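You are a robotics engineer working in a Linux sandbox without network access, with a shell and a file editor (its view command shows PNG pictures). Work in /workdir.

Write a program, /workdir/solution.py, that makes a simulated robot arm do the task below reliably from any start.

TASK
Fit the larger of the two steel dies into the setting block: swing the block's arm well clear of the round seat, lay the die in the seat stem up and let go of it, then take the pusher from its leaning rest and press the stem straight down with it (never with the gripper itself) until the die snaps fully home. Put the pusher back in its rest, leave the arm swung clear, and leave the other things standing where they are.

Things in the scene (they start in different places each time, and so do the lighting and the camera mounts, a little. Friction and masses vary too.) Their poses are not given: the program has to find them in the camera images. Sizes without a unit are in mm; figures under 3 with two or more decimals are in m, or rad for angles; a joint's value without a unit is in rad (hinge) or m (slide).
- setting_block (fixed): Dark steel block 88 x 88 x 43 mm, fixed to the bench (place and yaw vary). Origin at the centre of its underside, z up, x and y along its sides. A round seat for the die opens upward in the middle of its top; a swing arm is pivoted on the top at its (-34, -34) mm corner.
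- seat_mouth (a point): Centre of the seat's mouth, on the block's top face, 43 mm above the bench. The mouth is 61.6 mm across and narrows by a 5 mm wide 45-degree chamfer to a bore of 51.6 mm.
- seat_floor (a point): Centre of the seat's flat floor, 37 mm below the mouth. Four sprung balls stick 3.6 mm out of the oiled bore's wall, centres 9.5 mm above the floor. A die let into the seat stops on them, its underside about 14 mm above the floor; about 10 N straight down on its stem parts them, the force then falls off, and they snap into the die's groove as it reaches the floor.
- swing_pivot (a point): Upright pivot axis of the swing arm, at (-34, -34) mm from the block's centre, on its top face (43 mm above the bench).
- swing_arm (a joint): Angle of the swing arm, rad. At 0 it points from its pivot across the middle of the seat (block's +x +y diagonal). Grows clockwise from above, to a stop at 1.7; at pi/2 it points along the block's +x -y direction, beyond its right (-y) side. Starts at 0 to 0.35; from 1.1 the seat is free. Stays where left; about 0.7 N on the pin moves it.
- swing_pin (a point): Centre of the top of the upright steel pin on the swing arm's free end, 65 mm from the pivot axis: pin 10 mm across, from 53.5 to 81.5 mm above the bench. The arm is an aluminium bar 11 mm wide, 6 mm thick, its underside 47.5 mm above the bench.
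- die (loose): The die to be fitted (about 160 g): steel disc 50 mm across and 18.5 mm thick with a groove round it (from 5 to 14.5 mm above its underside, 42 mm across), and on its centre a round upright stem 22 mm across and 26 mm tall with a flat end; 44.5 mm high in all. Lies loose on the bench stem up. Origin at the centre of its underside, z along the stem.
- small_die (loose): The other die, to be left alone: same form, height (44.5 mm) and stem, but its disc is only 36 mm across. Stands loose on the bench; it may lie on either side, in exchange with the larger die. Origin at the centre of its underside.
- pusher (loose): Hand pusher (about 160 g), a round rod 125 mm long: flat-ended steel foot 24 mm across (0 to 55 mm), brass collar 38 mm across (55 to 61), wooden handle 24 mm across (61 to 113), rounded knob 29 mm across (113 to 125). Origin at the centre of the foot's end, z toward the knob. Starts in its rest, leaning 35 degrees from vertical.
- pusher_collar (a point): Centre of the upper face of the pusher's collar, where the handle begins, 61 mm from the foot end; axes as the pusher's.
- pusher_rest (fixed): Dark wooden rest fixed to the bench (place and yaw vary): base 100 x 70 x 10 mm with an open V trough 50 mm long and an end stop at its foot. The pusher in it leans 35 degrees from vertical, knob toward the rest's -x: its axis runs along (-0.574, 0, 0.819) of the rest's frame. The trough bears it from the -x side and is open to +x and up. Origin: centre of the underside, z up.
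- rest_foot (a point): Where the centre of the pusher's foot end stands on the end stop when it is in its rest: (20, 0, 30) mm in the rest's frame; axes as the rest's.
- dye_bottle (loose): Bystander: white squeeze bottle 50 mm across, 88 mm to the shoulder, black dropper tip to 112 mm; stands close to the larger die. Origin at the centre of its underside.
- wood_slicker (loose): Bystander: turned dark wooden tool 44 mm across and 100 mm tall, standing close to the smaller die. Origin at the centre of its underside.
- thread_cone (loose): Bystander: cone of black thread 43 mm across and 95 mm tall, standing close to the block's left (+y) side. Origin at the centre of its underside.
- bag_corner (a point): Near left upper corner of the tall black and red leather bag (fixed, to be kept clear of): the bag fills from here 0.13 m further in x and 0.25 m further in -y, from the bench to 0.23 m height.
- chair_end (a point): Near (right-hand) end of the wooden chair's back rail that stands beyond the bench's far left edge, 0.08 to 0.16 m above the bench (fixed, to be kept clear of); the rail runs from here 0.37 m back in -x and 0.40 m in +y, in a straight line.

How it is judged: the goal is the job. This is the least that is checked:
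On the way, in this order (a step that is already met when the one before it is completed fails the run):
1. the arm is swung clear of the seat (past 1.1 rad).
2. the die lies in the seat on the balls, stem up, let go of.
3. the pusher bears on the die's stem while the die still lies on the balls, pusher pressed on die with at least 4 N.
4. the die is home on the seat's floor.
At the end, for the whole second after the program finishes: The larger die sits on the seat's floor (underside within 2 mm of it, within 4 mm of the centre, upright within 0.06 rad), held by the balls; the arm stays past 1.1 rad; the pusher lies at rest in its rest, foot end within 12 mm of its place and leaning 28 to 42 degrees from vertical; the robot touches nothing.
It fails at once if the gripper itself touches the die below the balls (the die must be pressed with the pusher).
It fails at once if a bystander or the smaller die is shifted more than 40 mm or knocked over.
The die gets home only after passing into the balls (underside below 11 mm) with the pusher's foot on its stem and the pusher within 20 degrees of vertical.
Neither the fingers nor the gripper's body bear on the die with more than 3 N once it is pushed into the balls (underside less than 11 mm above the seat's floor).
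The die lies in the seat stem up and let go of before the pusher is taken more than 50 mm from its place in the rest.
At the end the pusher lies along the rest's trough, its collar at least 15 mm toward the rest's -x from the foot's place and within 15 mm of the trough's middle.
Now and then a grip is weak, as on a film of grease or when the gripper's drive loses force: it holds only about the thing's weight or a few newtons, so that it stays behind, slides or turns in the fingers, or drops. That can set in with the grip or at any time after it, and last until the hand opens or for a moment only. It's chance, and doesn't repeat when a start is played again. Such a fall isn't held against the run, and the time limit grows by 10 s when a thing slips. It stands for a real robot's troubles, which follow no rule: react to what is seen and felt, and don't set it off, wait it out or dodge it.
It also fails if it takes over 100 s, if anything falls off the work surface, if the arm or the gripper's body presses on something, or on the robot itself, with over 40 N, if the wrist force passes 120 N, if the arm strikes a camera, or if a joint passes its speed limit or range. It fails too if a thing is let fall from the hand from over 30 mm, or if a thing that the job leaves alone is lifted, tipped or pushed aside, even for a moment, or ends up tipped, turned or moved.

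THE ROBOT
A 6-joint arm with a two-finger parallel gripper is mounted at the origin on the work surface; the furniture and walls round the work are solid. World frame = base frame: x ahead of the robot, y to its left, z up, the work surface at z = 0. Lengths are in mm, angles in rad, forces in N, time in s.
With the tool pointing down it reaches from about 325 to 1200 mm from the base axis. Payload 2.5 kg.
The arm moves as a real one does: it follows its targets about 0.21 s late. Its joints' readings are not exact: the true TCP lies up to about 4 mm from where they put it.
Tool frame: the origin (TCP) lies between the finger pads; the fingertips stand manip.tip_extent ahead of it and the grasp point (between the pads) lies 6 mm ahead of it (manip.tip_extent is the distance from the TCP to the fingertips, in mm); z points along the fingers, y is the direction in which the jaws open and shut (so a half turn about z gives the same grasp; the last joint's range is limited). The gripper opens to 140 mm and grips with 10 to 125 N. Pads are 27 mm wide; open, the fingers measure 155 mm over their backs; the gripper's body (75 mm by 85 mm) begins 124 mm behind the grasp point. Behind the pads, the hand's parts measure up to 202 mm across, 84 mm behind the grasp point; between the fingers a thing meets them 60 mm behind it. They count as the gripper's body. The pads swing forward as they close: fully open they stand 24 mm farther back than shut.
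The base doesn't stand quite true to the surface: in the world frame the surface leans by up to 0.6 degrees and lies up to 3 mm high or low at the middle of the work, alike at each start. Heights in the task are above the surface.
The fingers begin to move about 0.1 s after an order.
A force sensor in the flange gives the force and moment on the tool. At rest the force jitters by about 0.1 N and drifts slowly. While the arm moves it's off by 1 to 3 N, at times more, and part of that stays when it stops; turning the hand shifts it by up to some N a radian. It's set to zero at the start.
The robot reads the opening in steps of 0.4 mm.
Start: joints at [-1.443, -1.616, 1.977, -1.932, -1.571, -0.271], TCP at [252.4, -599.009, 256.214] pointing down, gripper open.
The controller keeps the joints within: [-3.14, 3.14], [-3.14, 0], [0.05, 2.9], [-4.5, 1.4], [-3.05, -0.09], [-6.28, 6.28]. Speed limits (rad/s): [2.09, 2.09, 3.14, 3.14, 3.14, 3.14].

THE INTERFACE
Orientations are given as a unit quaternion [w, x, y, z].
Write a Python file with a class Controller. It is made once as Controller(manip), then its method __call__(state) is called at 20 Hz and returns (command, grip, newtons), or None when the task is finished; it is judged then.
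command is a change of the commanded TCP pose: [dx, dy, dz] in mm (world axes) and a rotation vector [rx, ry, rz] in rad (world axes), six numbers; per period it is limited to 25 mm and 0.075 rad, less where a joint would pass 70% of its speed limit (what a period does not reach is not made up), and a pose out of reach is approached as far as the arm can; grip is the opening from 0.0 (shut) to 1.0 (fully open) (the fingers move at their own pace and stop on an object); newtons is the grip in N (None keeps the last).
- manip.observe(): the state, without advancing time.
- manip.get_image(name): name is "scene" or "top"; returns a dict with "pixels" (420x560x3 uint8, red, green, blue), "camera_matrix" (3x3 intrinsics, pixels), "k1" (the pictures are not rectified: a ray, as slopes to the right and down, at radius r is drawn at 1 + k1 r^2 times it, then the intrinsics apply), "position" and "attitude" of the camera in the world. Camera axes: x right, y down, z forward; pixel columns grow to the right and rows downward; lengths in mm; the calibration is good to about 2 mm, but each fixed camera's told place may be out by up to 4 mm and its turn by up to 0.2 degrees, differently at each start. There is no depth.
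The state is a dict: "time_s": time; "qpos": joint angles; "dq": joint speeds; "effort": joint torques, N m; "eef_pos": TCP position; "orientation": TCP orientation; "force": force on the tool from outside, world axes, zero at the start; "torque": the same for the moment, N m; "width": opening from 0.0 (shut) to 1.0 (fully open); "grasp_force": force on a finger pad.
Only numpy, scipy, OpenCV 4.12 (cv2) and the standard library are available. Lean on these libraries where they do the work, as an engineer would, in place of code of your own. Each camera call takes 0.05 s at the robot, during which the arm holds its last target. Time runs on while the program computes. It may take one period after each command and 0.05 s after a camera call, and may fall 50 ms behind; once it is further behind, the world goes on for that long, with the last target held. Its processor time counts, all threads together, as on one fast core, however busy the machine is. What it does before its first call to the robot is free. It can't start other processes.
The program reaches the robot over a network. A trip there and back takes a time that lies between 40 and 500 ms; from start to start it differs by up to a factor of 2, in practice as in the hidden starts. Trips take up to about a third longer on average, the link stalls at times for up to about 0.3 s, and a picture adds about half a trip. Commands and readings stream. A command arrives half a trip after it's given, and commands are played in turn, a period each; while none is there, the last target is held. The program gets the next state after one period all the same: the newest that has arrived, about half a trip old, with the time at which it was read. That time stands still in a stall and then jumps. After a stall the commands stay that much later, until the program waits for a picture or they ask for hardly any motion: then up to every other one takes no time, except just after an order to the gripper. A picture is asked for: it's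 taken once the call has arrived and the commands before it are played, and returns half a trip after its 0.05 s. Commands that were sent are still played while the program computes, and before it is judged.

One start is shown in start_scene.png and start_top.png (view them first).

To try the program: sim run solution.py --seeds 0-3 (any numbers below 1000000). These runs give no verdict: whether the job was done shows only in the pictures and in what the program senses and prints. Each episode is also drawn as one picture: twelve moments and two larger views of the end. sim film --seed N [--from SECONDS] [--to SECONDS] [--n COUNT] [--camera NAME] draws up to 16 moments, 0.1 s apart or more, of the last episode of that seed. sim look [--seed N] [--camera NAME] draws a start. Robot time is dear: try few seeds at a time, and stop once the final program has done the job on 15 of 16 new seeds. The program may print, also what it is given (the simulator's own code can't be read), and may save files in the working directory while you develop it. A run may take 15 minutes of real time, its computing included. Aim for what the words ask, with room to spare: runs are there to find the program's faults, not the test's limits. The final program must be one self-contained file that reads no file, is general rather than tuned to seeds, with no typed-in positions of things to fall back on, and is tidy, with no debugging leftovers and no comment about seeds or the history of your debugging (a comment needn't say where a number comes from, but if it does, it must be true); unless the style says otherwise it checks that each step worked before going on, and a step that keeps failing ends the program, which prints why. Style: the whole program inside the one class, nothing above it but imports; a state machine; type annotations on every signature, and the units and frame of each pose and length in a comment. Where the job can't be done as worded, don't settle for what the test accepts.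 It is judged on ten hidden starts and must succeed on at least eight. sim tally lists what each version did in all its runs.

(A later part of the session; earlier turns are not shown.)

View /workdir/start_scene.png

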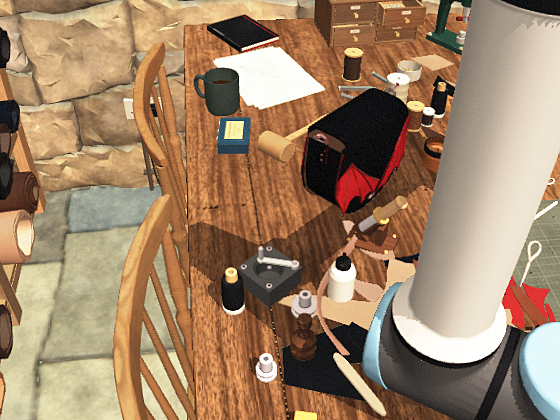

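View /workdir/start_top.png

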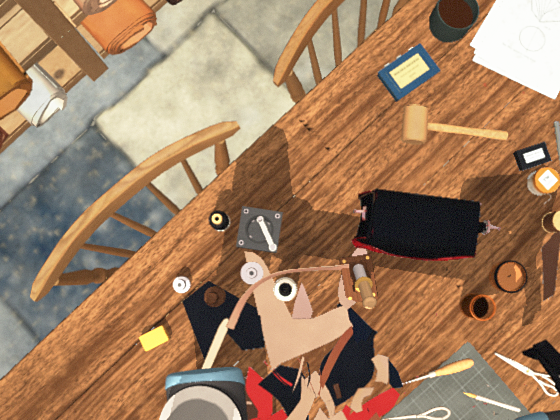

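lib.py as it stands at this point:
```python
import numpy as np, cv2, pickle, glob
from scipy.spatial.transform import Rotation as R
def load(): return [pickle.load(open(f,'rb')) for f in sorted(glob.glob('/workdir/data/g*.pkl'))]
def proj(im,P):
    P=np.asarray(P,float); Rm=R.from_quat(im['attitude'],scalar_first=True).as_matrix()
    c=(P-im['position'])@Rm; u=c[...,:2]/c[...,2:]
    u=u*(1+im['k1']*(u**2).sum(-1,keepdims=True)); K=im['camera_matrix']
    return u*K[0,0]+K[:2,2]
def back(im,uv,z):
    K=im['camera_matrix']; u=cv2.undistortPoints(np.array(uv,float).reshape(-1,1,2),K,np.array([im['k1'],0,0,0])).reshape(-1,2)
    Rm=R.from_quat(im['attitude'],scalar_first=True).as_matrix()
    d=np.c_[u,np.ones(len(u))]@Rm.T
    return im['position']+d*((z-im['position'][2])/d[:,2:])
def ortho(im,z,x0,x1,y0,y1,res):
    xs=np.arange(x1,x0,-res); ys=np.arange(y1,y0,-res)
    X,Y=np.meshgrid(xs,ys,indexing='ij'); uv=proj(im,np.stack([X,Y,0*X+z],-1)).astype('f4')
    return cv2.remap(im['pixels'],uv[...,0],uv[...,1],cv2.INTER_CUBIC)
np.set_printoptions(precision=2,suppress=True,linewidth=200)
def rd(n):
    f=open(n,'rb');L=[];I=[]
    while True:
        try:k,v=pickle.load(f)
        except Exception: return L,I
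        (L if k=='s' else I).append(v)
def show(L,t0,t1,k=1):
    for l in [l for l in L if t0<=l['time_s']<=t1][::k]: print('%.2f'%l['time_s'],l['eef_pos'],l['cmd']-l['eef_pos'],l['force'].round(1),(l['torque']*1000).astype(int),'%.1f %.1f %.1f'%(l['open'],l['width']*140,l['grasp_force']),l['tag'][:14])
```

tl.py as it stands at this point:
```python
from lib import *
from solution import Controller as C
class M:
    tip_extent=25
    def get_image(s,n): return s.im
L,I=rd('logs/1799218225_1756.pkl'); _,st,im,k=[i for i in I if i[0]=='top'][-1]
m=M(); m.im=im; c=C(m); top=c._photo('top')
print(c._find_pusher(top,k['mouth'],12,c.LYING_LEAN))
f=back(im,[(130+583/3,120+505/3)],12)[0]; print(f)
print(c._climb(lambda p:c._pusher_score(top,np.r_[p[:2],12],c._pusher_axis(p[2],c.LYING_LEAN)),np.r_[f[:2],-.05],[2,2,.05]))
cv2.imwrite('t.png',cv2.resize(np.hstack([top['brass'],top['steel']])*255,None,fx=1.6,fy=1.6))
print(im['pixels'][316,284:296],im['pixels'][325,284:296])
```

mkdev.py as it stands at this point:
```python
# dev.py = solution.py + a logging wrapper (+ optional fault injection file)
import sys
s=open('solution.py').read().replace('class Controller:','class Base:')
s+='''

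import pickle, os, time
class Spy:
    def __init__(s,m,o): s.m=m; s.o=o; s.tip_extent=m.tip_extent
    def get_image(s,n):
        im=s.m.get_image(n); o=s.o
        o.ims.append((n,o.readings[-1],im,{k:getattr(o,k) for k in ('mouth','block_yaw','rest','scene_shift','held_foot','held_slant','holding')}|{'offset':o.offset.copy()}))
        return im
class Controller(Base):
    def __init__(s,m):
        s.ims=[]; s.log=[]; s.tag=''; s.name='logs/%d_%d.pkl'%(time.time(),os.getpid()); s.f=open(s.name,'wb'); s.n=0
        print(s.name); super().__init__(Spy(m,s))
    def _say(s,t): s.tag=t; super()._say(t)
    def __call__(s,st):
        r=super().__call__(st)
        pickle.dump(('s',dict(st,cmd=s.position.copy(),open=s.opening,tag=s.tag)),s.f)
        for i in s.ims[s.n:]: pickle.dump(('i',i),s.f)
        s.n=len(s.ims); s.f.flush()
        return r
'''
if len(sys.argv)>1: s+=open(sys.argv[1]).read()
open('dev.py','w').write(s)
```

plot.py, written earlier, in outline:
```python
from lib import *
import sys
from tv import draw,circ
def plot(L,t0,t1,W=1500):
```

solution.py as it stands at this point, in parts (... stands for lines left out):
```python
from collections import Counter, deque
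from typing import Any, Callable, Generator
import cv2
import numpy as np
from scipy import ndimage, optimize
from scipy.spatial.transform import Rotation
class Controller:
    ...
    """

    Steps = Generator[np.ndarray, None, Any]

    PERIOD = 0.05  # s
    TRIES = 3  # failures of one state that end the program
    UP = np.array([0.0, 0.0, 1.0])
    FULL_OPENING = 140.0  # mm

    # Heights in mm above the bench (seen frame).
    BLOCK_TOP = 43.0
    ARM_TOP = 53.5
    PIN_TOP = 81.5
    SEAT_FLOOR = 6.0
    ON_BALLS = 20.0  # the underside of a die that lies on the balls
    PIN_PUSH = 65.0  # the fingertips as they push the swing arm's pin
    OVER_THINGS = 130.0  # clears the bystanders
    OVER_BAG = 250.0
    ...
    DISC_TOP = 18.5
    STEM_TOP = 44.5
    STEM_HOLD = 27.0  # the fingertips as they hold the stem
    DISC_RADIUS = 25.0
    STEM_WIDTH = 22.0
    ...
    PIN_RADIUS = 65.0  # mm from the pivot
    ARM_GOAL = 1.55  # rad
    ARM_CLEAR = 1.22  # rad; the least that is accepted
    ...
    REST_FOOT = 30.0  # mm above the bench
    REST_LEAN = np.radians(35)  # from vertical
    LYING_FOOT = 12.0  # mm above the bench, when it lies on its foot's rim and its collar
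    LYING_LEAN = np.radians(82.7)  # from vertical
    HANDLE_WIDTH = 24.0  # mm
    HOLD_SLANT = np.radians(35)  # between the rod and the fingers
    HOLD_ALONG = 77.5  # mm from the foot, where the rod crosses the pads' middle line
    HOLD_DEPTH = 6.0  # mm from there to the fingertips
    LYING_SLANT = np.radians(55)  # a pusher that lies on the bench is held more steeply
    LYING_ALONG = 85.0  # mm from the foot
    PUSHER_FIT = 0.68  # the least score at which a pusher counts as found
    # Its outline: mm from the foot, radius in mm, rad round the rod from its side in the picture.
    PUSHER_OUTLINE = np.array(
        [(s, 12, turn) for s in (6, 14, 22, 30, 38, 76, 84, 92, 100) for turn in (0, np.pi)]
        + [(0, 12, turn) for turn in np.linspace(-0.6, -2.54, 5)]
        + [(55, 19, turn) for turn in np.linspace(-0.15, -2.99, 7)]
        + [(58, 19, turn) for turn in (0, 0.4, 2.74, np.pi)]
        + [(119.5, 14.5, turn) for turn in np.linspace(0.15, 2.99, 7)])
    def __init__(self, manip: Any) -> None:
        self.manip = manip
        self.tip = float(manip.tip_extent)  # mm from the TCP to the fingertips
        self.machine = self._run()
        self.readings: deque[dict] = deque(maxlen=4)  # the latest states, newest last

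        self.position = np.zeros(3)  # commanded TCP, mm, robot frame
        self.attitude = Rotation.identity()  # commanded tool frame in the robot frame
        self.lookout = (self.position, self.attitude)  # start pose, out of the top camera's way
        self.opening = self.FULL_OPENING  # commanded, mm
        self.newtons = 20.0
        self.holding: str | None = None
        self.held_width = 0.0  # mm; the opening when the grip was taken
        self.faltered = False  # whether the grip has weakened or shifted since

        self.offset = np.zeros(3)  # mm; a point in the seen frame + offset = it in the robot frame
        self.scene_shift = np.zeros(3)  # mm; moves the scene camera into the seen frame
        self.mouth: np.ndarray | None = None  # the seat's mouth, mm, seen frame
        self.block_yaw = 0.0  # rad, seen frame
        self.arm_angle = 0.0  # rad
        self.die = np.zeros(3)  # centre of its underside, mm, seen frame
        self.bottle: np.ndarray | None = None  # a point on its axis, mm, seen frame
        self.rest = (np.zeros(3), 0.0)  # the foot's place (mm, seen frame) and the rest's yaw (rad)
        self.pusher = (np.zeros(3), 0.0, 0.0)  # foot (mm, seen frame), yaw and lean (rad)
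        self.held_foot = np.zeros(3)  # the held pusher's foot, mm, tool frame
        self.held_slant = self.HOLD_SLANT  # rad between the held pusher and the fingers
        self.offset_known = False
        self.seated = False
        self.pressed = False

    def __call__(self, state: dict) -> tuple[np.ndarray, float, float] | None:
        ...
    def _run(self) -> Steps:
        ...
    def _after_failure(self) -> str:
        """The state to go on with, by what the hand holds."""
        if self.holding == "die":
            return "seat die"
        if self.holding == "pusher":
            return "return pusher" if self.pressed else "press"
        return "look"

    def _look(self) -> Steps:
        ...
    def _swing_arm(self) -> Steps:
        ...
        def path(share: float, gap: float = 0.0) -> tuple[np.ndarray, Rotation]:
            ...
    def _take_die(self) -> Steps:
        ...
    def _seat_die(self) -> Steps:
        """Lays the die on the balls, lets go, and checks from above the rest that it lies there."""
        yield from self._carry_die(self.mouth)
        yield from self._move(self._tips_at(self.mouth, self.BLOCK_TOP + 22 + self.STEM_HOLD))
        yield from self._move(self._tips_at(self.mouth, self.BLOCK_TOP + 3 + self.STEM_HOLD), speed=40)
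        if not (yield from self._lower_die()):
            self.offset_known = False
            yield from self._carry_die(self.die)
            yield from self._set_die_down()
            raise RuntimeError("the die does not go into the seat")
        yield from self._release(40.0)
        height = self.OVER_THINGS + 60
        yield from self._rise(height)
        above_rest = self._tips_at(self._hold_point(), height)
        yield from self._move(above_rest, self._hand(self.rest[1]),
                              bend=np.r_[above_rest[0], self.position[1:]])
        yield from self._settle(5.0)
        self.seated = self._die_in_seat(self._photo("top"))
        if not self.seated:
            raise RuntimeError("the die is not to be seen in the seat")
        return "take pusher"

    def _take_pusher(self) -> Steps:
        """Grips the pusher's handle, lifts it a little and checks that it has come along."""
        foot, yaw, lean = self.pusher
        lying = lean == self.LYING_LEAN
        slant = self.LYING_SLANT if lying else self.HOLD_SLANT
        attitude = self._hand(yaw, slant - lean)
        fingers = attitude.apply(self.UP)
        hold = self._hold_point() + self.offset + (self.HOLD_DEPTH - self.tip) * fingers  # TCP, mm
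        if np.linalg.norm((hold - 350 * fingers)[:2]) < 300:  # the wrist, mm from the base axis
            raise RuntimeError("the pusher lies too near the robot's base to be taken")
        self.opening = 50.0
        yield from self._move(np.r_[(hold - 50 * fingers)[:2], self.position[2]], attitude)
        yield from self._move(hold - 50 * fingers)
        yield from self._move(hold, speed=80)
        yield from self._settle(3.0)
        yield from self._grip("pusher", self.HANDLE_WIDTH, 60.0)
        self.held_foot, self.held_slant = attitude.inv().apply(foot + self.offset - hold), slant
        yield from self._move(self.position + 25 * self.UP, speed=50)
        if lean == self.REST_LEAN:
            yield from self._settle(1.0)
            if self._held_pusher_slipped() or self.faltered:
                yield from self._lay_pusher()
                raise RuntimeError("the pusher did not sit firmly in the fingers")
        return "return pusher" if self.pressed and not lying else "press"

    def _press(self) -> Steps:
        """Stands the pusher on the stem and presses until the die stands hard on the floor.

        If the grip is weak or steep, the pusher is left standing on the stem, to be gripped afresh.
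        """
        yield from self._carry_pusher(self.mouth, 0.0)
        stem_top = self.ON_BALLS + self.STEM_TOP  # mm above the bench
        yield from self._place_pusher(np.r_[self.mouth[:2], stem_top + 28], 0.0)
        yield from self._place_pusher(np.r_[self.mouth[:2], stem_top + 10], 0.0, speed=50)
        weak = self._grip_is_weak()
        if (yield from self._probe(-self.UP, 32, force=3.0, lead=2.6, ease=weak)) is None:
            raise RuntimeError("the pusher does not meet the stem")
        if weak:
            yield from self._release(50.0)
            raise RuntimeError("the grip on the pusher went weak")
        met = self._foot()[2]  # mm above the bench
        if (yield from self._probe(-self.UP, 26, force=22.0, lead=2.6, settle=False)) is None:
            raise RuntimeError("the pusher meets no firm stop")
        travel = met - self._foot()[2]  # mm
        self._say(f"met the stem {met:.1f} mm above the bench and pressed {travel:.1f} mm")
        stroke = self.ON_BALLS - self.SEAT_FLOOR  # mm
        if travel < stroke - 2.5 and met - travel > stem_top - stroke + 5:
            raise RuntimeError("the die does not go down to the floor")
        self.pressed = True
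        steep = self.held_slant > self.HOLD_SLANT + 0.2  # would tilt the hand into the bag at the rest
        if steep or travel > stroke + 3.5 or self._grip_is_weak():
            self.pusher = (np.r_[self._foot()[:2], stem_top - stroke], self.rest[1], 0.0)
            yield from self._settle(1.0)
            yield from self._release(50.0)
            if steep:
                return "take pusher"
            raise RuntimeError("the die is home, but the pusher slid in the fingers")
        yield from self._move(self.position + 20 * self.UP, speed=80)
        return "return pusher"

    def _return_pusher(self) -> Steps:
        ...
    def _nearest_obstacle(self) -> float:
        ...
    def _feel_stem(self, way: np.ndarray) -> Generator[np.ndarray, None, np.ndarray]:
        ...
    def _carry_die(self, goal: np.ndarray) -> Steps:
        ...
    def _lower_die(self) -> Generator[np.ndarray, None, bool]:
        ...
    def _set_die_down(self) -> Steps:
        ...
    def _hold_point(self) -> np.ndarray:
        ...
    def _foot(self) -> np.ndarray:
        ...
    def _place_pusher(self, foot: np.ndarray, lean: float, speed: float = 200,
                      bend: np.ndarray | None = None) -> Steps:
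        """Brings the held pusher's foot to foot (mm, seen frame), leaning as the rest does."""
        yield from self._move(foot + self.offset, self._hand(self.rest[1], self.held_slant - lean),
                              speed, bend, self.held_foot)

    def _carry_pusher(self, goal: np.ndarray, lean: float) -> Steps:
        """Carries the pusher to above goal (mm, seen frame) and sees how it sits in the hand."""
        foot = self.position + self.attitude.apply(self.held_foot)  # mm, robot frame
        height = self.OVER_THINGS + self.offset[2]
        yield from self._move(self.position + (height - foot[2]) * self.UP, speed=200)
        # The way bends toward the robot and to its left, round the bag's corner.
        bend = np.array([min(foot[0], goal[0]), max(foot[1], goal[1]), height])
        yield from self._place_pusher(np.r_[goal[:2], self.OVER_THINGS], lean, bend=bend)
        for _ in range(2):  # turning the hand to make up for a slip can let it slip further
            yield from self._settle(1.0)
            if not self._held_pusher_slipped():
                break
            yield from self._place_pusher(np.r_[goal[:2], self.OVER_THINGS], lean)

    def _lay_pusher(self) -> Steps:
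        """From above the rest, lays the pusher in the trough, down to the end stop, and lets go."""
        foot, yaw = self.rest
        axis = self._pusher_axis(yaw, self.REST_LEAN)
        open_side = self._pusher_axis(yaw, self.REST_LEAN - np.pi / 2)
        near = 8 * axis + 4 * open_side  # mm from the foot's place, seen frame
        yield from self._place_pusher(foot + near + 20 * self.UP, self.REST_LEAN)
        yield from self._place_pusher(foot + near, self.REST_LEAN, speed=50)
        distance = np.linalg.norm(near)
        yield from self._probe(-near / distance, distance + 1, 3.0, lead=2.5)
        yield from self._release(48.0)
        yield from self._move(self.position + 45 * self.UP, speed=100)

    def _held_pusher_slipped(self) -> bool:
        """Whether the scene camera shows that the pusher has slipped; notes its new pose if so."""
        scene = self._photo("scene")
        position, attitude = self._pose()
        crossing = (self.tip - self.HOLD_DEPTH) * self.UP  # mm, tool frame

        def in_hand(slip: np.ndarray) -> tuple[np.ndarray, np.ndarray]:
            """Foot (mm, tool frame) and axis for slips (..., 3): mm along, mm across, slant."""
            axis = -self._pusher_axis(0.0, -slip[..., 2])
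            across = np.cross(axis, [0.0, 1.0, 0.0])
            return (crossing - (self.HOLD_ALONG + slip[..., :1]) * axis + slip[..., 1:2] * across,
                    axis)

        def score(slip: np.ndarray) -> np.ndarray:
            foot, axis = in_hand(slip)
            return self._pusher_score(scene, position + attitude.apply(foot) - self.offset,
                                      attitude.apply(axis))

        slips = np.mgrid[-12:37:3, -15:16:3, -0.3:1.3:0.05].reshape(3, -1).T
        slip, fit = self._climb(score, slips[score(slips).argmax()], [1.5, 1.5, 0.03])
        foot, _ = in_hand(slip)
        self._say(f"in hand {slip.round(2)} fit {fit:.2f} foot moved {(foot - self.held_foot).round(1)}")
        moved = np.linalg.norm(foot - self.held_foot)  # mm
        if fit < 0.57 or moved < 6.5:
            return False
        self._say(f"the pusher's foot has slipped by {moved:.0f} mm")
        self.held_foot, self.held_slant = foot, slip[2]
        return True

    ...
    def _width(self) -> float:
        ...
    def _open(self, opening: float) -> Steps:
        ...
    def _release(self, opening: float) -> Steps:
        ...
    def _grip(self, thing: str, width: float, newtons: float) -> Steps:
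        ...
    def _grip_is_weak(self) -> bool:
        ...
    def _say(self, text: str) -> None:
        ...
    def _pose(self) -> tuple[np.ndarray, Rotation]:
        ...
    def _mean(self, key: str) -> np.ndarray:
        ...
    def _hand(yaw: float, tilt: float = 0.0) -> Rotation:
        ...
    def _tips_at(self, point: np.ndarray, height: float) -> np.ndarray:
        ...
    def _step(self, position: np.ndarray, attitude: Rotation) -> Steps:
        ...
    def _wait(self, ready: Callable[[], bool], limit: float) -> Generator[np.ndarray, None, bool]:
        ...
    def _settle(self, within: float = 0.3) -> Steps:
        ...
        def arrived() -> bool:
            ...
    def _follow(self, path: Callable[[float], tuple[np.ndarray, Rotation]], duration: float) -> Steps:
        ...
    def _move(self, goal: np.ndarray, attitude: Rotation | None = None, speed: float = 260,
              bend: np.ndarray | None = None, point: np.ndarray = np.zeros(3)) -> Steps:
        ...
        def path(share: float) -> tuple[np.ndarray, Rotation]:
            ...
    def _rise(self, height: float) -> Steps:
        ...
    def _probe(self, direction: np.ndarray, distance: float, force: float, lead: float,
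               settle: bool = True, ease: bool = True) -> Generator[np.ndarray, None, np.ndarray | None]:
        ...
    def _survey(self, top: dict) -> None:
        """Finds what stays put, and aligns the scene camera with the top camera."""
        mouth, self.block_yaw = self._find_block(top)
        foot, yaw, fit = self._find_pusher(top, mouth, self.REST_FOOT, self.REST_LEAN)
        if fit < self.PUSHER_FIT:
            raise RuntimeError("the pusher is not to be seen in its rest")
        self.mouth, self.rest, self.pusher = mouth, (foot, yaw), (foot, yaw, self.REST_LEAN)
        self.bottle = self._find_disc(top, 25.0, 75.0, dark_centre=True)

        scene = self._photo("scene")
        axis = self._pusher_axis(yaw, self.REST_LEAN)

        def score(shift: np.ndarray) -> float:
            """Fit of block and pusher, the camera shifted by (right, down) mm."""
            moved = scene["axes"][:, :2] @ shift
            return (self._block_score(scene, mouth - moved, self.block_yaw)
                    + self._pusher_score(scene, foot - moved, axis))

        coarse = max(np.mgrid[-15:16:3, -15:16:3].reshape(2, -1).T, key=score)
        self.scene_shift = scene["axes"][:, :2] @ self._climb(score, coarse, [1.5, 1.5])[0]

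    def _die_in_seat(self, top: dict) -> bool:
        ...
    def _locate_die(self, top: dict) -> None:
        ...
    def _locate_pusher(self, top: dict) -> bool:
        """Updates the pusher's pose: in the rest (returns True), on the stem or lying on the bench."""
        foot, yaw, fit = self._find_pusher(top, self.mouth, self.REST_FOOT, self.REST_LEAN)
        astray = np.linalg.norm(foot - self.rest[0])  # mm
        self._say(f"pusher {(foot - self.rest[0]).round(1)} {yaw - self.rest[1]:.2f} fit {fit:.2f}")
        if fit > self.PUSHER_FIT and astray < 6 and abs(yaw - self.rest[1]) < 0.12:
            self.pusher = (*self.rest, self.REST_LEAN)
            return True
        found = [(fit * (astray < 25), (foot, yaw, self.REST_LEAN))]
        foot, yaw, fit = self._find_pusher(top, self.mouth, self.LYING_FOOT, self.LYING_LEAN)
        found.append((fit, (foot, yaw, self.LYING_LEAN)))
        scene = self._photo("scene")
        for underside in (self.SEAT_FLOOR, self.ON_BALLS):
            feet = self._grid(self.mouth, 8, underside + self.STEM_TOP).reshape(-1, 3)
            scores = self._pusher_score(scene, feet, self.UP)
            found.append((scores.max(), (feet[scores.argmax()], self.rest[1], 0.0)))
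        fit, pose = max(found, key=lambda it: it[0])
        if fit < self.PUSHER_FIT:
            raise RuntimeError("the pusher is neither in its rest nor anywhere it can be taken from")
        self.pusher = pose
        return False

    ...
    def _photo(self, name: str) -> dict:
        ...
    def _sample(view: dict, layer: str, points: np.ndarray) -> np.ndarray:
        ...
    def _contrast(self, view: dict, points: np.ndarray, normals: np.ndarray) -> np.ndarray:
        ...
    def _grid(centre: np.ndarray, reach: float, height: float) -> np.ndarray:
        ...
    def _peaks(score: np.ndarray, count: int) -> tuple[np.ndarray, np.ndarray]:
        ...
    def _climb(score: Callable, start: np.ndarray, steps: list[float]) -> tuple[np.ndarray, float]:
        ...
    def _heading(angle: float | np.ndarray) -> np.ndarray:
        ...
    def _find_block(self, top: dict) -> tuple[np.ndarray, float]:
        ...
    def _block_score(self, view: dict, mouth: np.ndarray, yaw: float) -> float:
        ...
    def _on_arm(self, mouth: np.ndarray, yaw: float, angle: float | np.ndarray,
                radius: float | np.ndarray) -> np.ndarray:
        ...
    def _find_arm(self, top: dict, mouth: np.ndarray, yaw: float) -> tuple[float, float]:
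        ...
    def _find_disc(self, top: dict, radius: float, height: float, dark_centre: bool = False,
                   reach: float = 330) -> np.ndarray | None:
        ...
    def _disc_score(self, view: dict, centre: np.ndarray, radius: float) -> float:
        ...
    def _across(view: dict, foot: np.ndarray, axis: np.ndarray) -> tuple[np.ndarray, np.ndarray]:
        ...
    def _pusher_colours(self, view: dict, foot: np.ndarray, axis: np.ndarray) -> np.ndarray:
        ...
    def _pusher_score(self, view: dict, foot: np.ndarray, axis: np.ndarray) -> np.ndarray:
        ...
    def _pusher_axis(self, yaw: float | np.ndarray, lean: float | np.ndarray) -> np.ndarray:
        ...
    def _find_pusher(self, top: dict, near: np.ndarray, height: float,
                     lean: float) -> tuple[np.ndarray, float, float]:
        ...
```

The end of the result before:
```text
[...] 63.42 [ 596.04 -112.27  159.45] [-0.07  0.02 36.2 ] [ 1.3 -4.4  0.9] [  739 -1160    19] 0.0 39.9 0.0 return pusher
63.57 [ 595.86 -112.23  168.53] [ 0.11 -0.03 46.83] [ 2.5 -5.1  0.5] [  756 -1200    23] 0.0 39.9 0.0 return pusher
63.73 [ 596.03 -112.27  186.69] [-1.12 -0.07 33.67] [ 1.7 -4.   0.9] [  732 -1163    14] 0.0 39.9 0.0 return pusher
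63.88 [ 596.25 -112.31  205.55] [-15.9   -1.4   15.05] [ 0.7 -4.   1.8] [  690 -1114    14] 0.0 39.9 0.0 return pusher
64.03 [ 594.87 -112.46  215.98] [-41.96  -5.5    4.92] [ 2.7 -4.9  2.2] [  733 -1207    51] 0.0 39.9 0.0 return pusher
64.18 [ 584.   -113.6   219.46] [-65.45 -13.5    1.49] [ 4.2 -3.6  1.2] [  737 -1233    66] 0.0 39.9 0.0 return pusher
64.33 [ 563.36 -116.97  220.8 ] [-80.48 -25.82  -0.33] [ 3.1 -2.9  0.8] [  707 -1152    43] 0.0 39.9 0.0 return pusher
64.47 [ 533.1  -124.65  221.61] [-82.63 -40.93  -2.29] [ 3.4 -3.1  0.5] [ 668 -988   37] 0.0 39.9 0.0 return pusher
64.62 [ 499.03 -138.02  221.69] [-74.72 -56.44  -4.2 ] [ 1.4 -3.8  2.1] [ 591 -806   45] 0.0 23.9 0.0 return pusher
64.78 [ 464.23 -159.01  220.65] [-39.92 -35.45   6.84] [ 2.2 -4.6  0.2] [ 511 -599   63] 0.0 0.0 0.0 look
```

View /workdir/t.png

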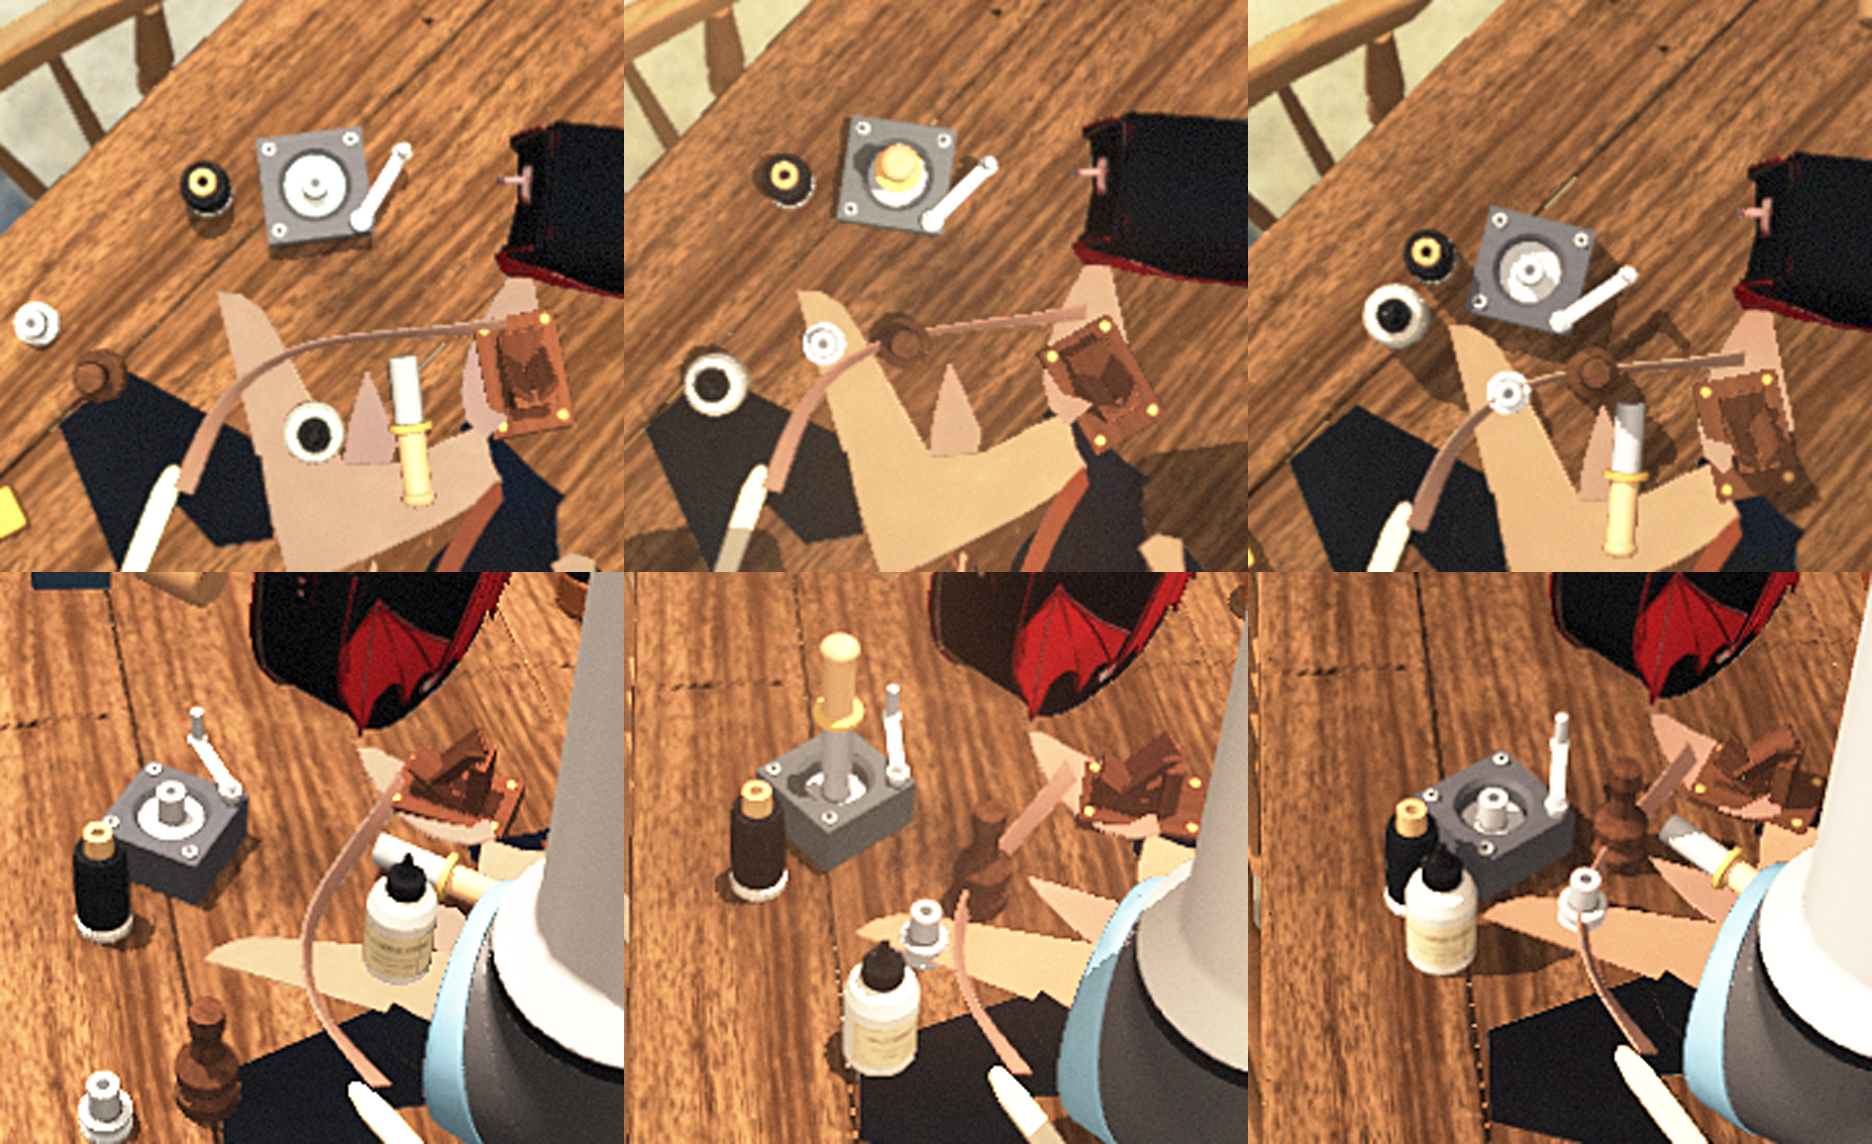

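```bash
cd /workdir; cat > tl.py <<'E'
from lib import *
from solution import Controller as C
class M:
    tip_extent=25
    def get_image(s,n): return s.d[n]
for n in ('1799218225_1756','1799218738_1966','1799218852_1986','1799219001_2007','1799218318_1781'):
  L,I=rd('logs/'+n+'.pkl'); _,st,im,k=[i for i in I if i[0]=='top'][-1]
  m=M(); m.d={'top':im,'scene':[i for i in I if i[0]=='scene'][-1][2]}; c=C(m); c.scene_shift=k['scene_shift']; top=c._photo('top'); sc=c._photo('scene')
  f=c._find_pusher(top,k['mouth'],12,c.LYING_LEAN); ax=c._pusher_axis(f[1],c.LYING_LEAN)
  print(f,c._pusher_colours(top,f[0],ax))
  for h in (50.5,64.5):
    F=c._grid(k['mouth'],8,h).reshape(-1,3); s=c._pusher_score(sc,F,c.UP); f=F[s.argmax()]
    print('   ',h,s.max(),f-k['mouth'],c._sample(top,'brass',f+61*c.UP+17*c._heading(np.arange(24)*np.pi/12)).mean(),c._sample(top,'steel',k['mouth']+c.UP*10+8*c._heading(np.arange(24)*np.pi/12)).mean())
E
python3 tl.py
```

```text
(array([ 396.27, -177.96,   12.  ]), np.float64(-0.12056237669531111), np.float64(0.625105619430542)) 0.5716417
    50.5 0.4316352 [-8.   8.   7.5] 0.0 1.0
    64.5 0.4360683 [-4.  -2.  21.5] 0.0 1.0
(array([ 444.95, -183.69,   12.  ]), np.float64(0.09676879505467666), np.float64(0.6962996125221252)) 0.61349154
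    50.5 0.49802262 [-8.   8.   7.5] 0.0 1.0
    64.5 0.42077595 [-6.   8.  21.5] 0.0 1.0
(array([ 540.91, -154.27,   12.  ]), np.float64(-2.5303525214449873), np.float64(0.5026162266731262)) 0.68783575
    50.5 0.6575426 [-2.   0.   7.5] 0.31824544 0.4301729
    64.5 0.5006354 [-8.   8.  21.5] 0.096782096 0.4301729
(array([ 423.35, -179.55,   12.  ]), np.float64(-0.05537354318920237), np.float64(0.6458272933959961)) 0.62885
    50.5 0.38558805 [ 6.  -6.   7.5] 0.0 1.0
    64.5 0.39137763 [-2.   6.  21.5] 0.0 1.0
(array([ 448.49, -257.72,   12.  ]), np.float64(0.5141569021416683), np.float64(0.6946748495101929)) 0.70536244
    50.5 0.42615554 [2.  2.  7.5] 0.0 1.0
    64.5 0.4037883 [-2.   6.  21.5] 0.0 1.0
```

```bash
cd /workdir; python3 - <<'E'
exec(open('ed.py').read())
between("    LYING_SLANT =","    # Its outline:",'''    # One that has fallen is taken with the hand plumb. To lay it in the rest from that grip, the
    # hand is swung round the rod to the rest's left, clear of the bag.
    LYING_ALONG = 87.0  # mm from the foot
    LYING_SWIVEL = np.radians(52)
    CLEAR_FIT = 0.68  # least picture score of a pusher in its rest
    FAINT_FIT = 0.58  # least picture score of one that is partly hidden or lies among clutter
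''')
rep('''        slant = self.LYING_SLANT if lying else self.HOLD_SLANT
''','''        slant = lean if lying else self.HOLD_SLANT
''')
rep('''        if np.linalg.norm((hold - 350 * fingers)[:2]) < 300:  # the wrist, mm from the base axis
''','''        if np.linalg.norm(hold[:2]) < self.INNER_REACH:
''')
rep("    FULL_OPENING = 140.0  # mm\n","    FULL_OPENING = 140.0  # mm\n    INNER_REACH = 325.0  # mm from the base axis\n")
rep('''        self.opening = 50.0
        yield from self._move(np.r_[(hold - 50''','''        self.opening = 44.0 if lying else 50.0
        yield from self._move(np.r_[(hold - 50''')
rep('''        yield from self._move(self.position + 25 * self.UP, speed=50)
''','''        self.swivel = self.LYING_SWIVEL if lying else 0.0
        yield from self._move(self.position + 25 * self.UP, speed=50)
''')
rep('''        return "return pusher" if self.pressed and not lying else "press"
''','''        return self._next_with_pusher()
''')
rep('''            return "return pusher" if self.pressed else "press"
        return "look"
''','''            return self._next_with_pusher()
        return "look"

    def _next_with_pusher(self) -> str:
        """A pusher picked off the bench goes back to its rest first, to be taken afresh."""
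        return "return pusher" if self.pressed or self.swivel else "press"
''')
between("        steep = self.held_slant",'            raise RuntimeError("the die is home, but','''        if travel > stroke + 3.5 or self._grip_is_weak():
            yield from self._settle(1.0)
            yield from self._release(50.0)
''')
rep("If the grip is weak or steep, the pusher is left","If the grip proves weak, the pusher is left")
rep("        self.offset_known = False\n        self.seated","        self.swivel = 0.0  # rad the hand is swung round the held pusher\n        self.offset_known = False\n        self.seated")
rep('''        yield from self._move(foot + self.offset, self._hand(self.rest[1], self.held_slant - lean),
                              speed, bend, self.held_foot)
''','''        yaw = self.rest[1]
        swivel = Rotation.from_rotvec(self.swivel * self._pusher_axis(yaw, lean))
        yield from self._move(foot + self.offset, swivel * self._hand(yaw, self.held_slant - lean),
                              speed, bend, self.held_foot)
''')
rep('''        for _ in range(2):  # turning''','''        if self.swivel:  # the hand then hides the pusher from the scene camera
            return
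        for _ in range(2):  # turning''')
rep('''        yield from self._release(48.0)
        yield from self._move(self.position + 45 * self.UP, speed=100)''','''        yield from self._release(48.0)
        yield from self._move(self.position - 45 * self.attitude.apply(self.UP), speed=100)''')
rep("if fit < 0.57 or","if fit < self.FAINT_FIT or")
rep('''        if fit < self.PUSHER_FIT:
            raise RuntimeError("the pusher is neither''','''        if fit < self.FAINT_FIT:
            raise RuntimeError("the pusher is neither''')
s=s.replace("PUSHER_FIT","CLEAR_FIT")
save()
E
mk(){ sed "s/COND/$2/; s/left=N;/left=$3;/; s/OPEN/$4/" inj.txt > i.tmp; python3 mkdev.py i.tmp; mv dev.py $1.py; }
mk injB "s.holding=='pusher' and s.tag=='press' and s.position[1]>-180" 6 34
mk injC "s.holding=='pusher' and s.pressed" 24 40
sim run injB.py --seeds 9 >b.out;  sim run injC.py --seeds 10 >c.out;  cat b.out c.out
```

```text
seed 9: stopped at 100.01 s: out of time (100.01 s, 1.37 s of it while the program computed)
  peaks (forces smoothed over 0.04 s; joint_speed as a share of its limit): {'wrist_N': 33.42, 'joint_speed': 0.51}
  printed:
    logs/1799219232_2106.pkl
      0.0 s  look
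      0.0 s  swing arm
     12.4 s  the swing arm stands at 1.46 rad
     12.4 s  take die
     23.7 s  robot frame minus seen frame: [-7.2 -4.3 -2.7] mm
     25.9 s  seat die
     35.2 s  the die stops 0.6 mm off the balls' height, after giving way by [0. 0.] mm
     38.6 s  take pusher
     42.6 s  in hand [ 1.31 -2.31  0.64] fit 0.83 foot moved [ 0.4 -0.   1.3]
     42.6 s  press
    INJECT 44.3
     45.0 s  'press' failed: the pusher slipped out of the fingers
     45.0 s  look
     48.2 s  pusher [-35.6  94.    0. ] -0.29 fit 0.57
     48.2 s  take pusher
     54.0 s  return pusher
     60.2 s  look
     64.1 s  pusher [-4.7 -3.9  0. ] -0.08 fit 0.72
     64.1 s  take pusher
     70.4 s  in hand [ 3.3  -8.33  0.94] fit 0.77 foot moved [15.9  0.  -9.1]
     70.4 s  the pusher's foot has slipped by 18 mm
     74.4 s  'take pusher' failed: the pusher did not sit firmly in the fingers
     74.4 s  look
     77.3 s  pusher [-3.5 -1.7  0. ] -0.01 fit 0.86
     77.3 s  take pusher
     83.2 s  in hand [ 0.79 -5.39  0.73] fit 0.79 foot moved [ 4.  -0.  -1.8]
     83.2 s  press
     86.4 s  in hand [ 0.97 -5.89  0.73] fit 0.74 foot moved [ 3.8 -0.  -1.3]
     92.2 s  met the stem 67.0 mm above the bench and pressed 14.2 mm
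     92.5 s  return pusher
     95.1 s  in hand [ 0.17 -5.67  0.74] fit 0.91 foot moved [ 3.5 -0.  -2.1]
     99.4 s  look
seed 9 drawn, picture: /workdir/pics/film_34_9.png
1 run
seed 10: ran (71.34 s, 1.04 s of it while the program computed)
  peaks (forces smoothed over 0.04 s; joint_speed as a share of its limit): {'wrist_N': 31.77, 'joint_speed': 0.54}
  printed:
    logs/1799219439_2127.pkl
      0.0 s  look
      0.0 s  swing arm
     12.7 s  the swing arm stands at 1.44 rad
     12.7 s  take die
     22.1 s  robot frame minus seen frame: [-1.  -3.7 -2.8] mm
     24.1 s  seat die
     33.9 s  the die stops -0.4 mm off the balls' height, after giving way by [0. 0.] mm
     37.0 s  take pusher
     40.7 s  in hand [ 1.53 -2.92  0.64] fit 0.71 foot moved [ 0.2 -0.   1.8]
     40.7 s  press
     44.0 s  in hand [ 2.52 -3.25  0.63] fit 0.79 foot moved [ 0.3 -0.   2.9]
     49.0 s  met the stem 66.2 mm above the bench and pressed 13.8 mm
    INJECT 49.0333
     49.4 s  return pusher
     50.6 s  'return pusher' failed: the pusher slipped out of the fingers
     50.6 s  look
     53.6 s  pusher [152.2 124.    0. ] -2.37 fit 0.63
     53.6 s  take pusher
     59.8 s  return pusher
     62.4 s  in hand [-0.88 -0.58  0.64] fit 0.76 foot moved [ 0.8  0.  -1.7]
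     66.5 s  look
     69.7 s  pusher [-2.3 -2.2  0. ] -0.01 fit 0.90
     69.7 s  done: the die is home, the arm clear and the pusher in its rest
seed 10 drawn, picture: /workdir/pics/film_35_10.png
1 run
```

```bash
cd /workdir; python3 -c "
from plot import *
from solution import Controller as C
class M: tip_extent=25
c=C(M())
L,I=rd('logs/1799219232_2106.pkl'); T=[]
for nm,st,im,k in I:
  if k['mouth'] is None: continue
  im=dict(im)
  if nm=='scene': im['position']=im['position']+k['scene_shift']
  if nm=='top' and 30<st['time_s']<45: continue
  f,yaw=k['rest']; ax=c._pusher_axis(yaw,.611); u=proj(im,f+70*ax).astype(int); off=u-[50,45]; o=cv2.resize(im['pixels'][off[1]:off[1]+90,off[0]:off[0]+100,::-1],None,fx=4.5,fy=4.5,interpolation=cv2.INTER_CUBIC)
  for P in (circ(f,12,ax),circ(f+61*ax,19,ax),circ(f+119*ax,14.5,ax)): draw(o,im,P,4.5,off,(0,255,0))
  cv2.putText(o,'%.1f'%st['time_s'],(5,20),0,.7,(255,255,255)); T.append(o)
print(len(T)); T=T[:8]
cv2.imwrite('t.png',np.vstack([np.hstack(T[:4]),np.hstack(T[4:8]),plot(L,56,76,1800)]))
"; sim film --seed 9 --from 52 --to 62 --n 12
```

View /workdir/t.png

View /workdir/pics/part_5_9.png

```text
12
picture: /workdir/pics/part_5_9.png
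```

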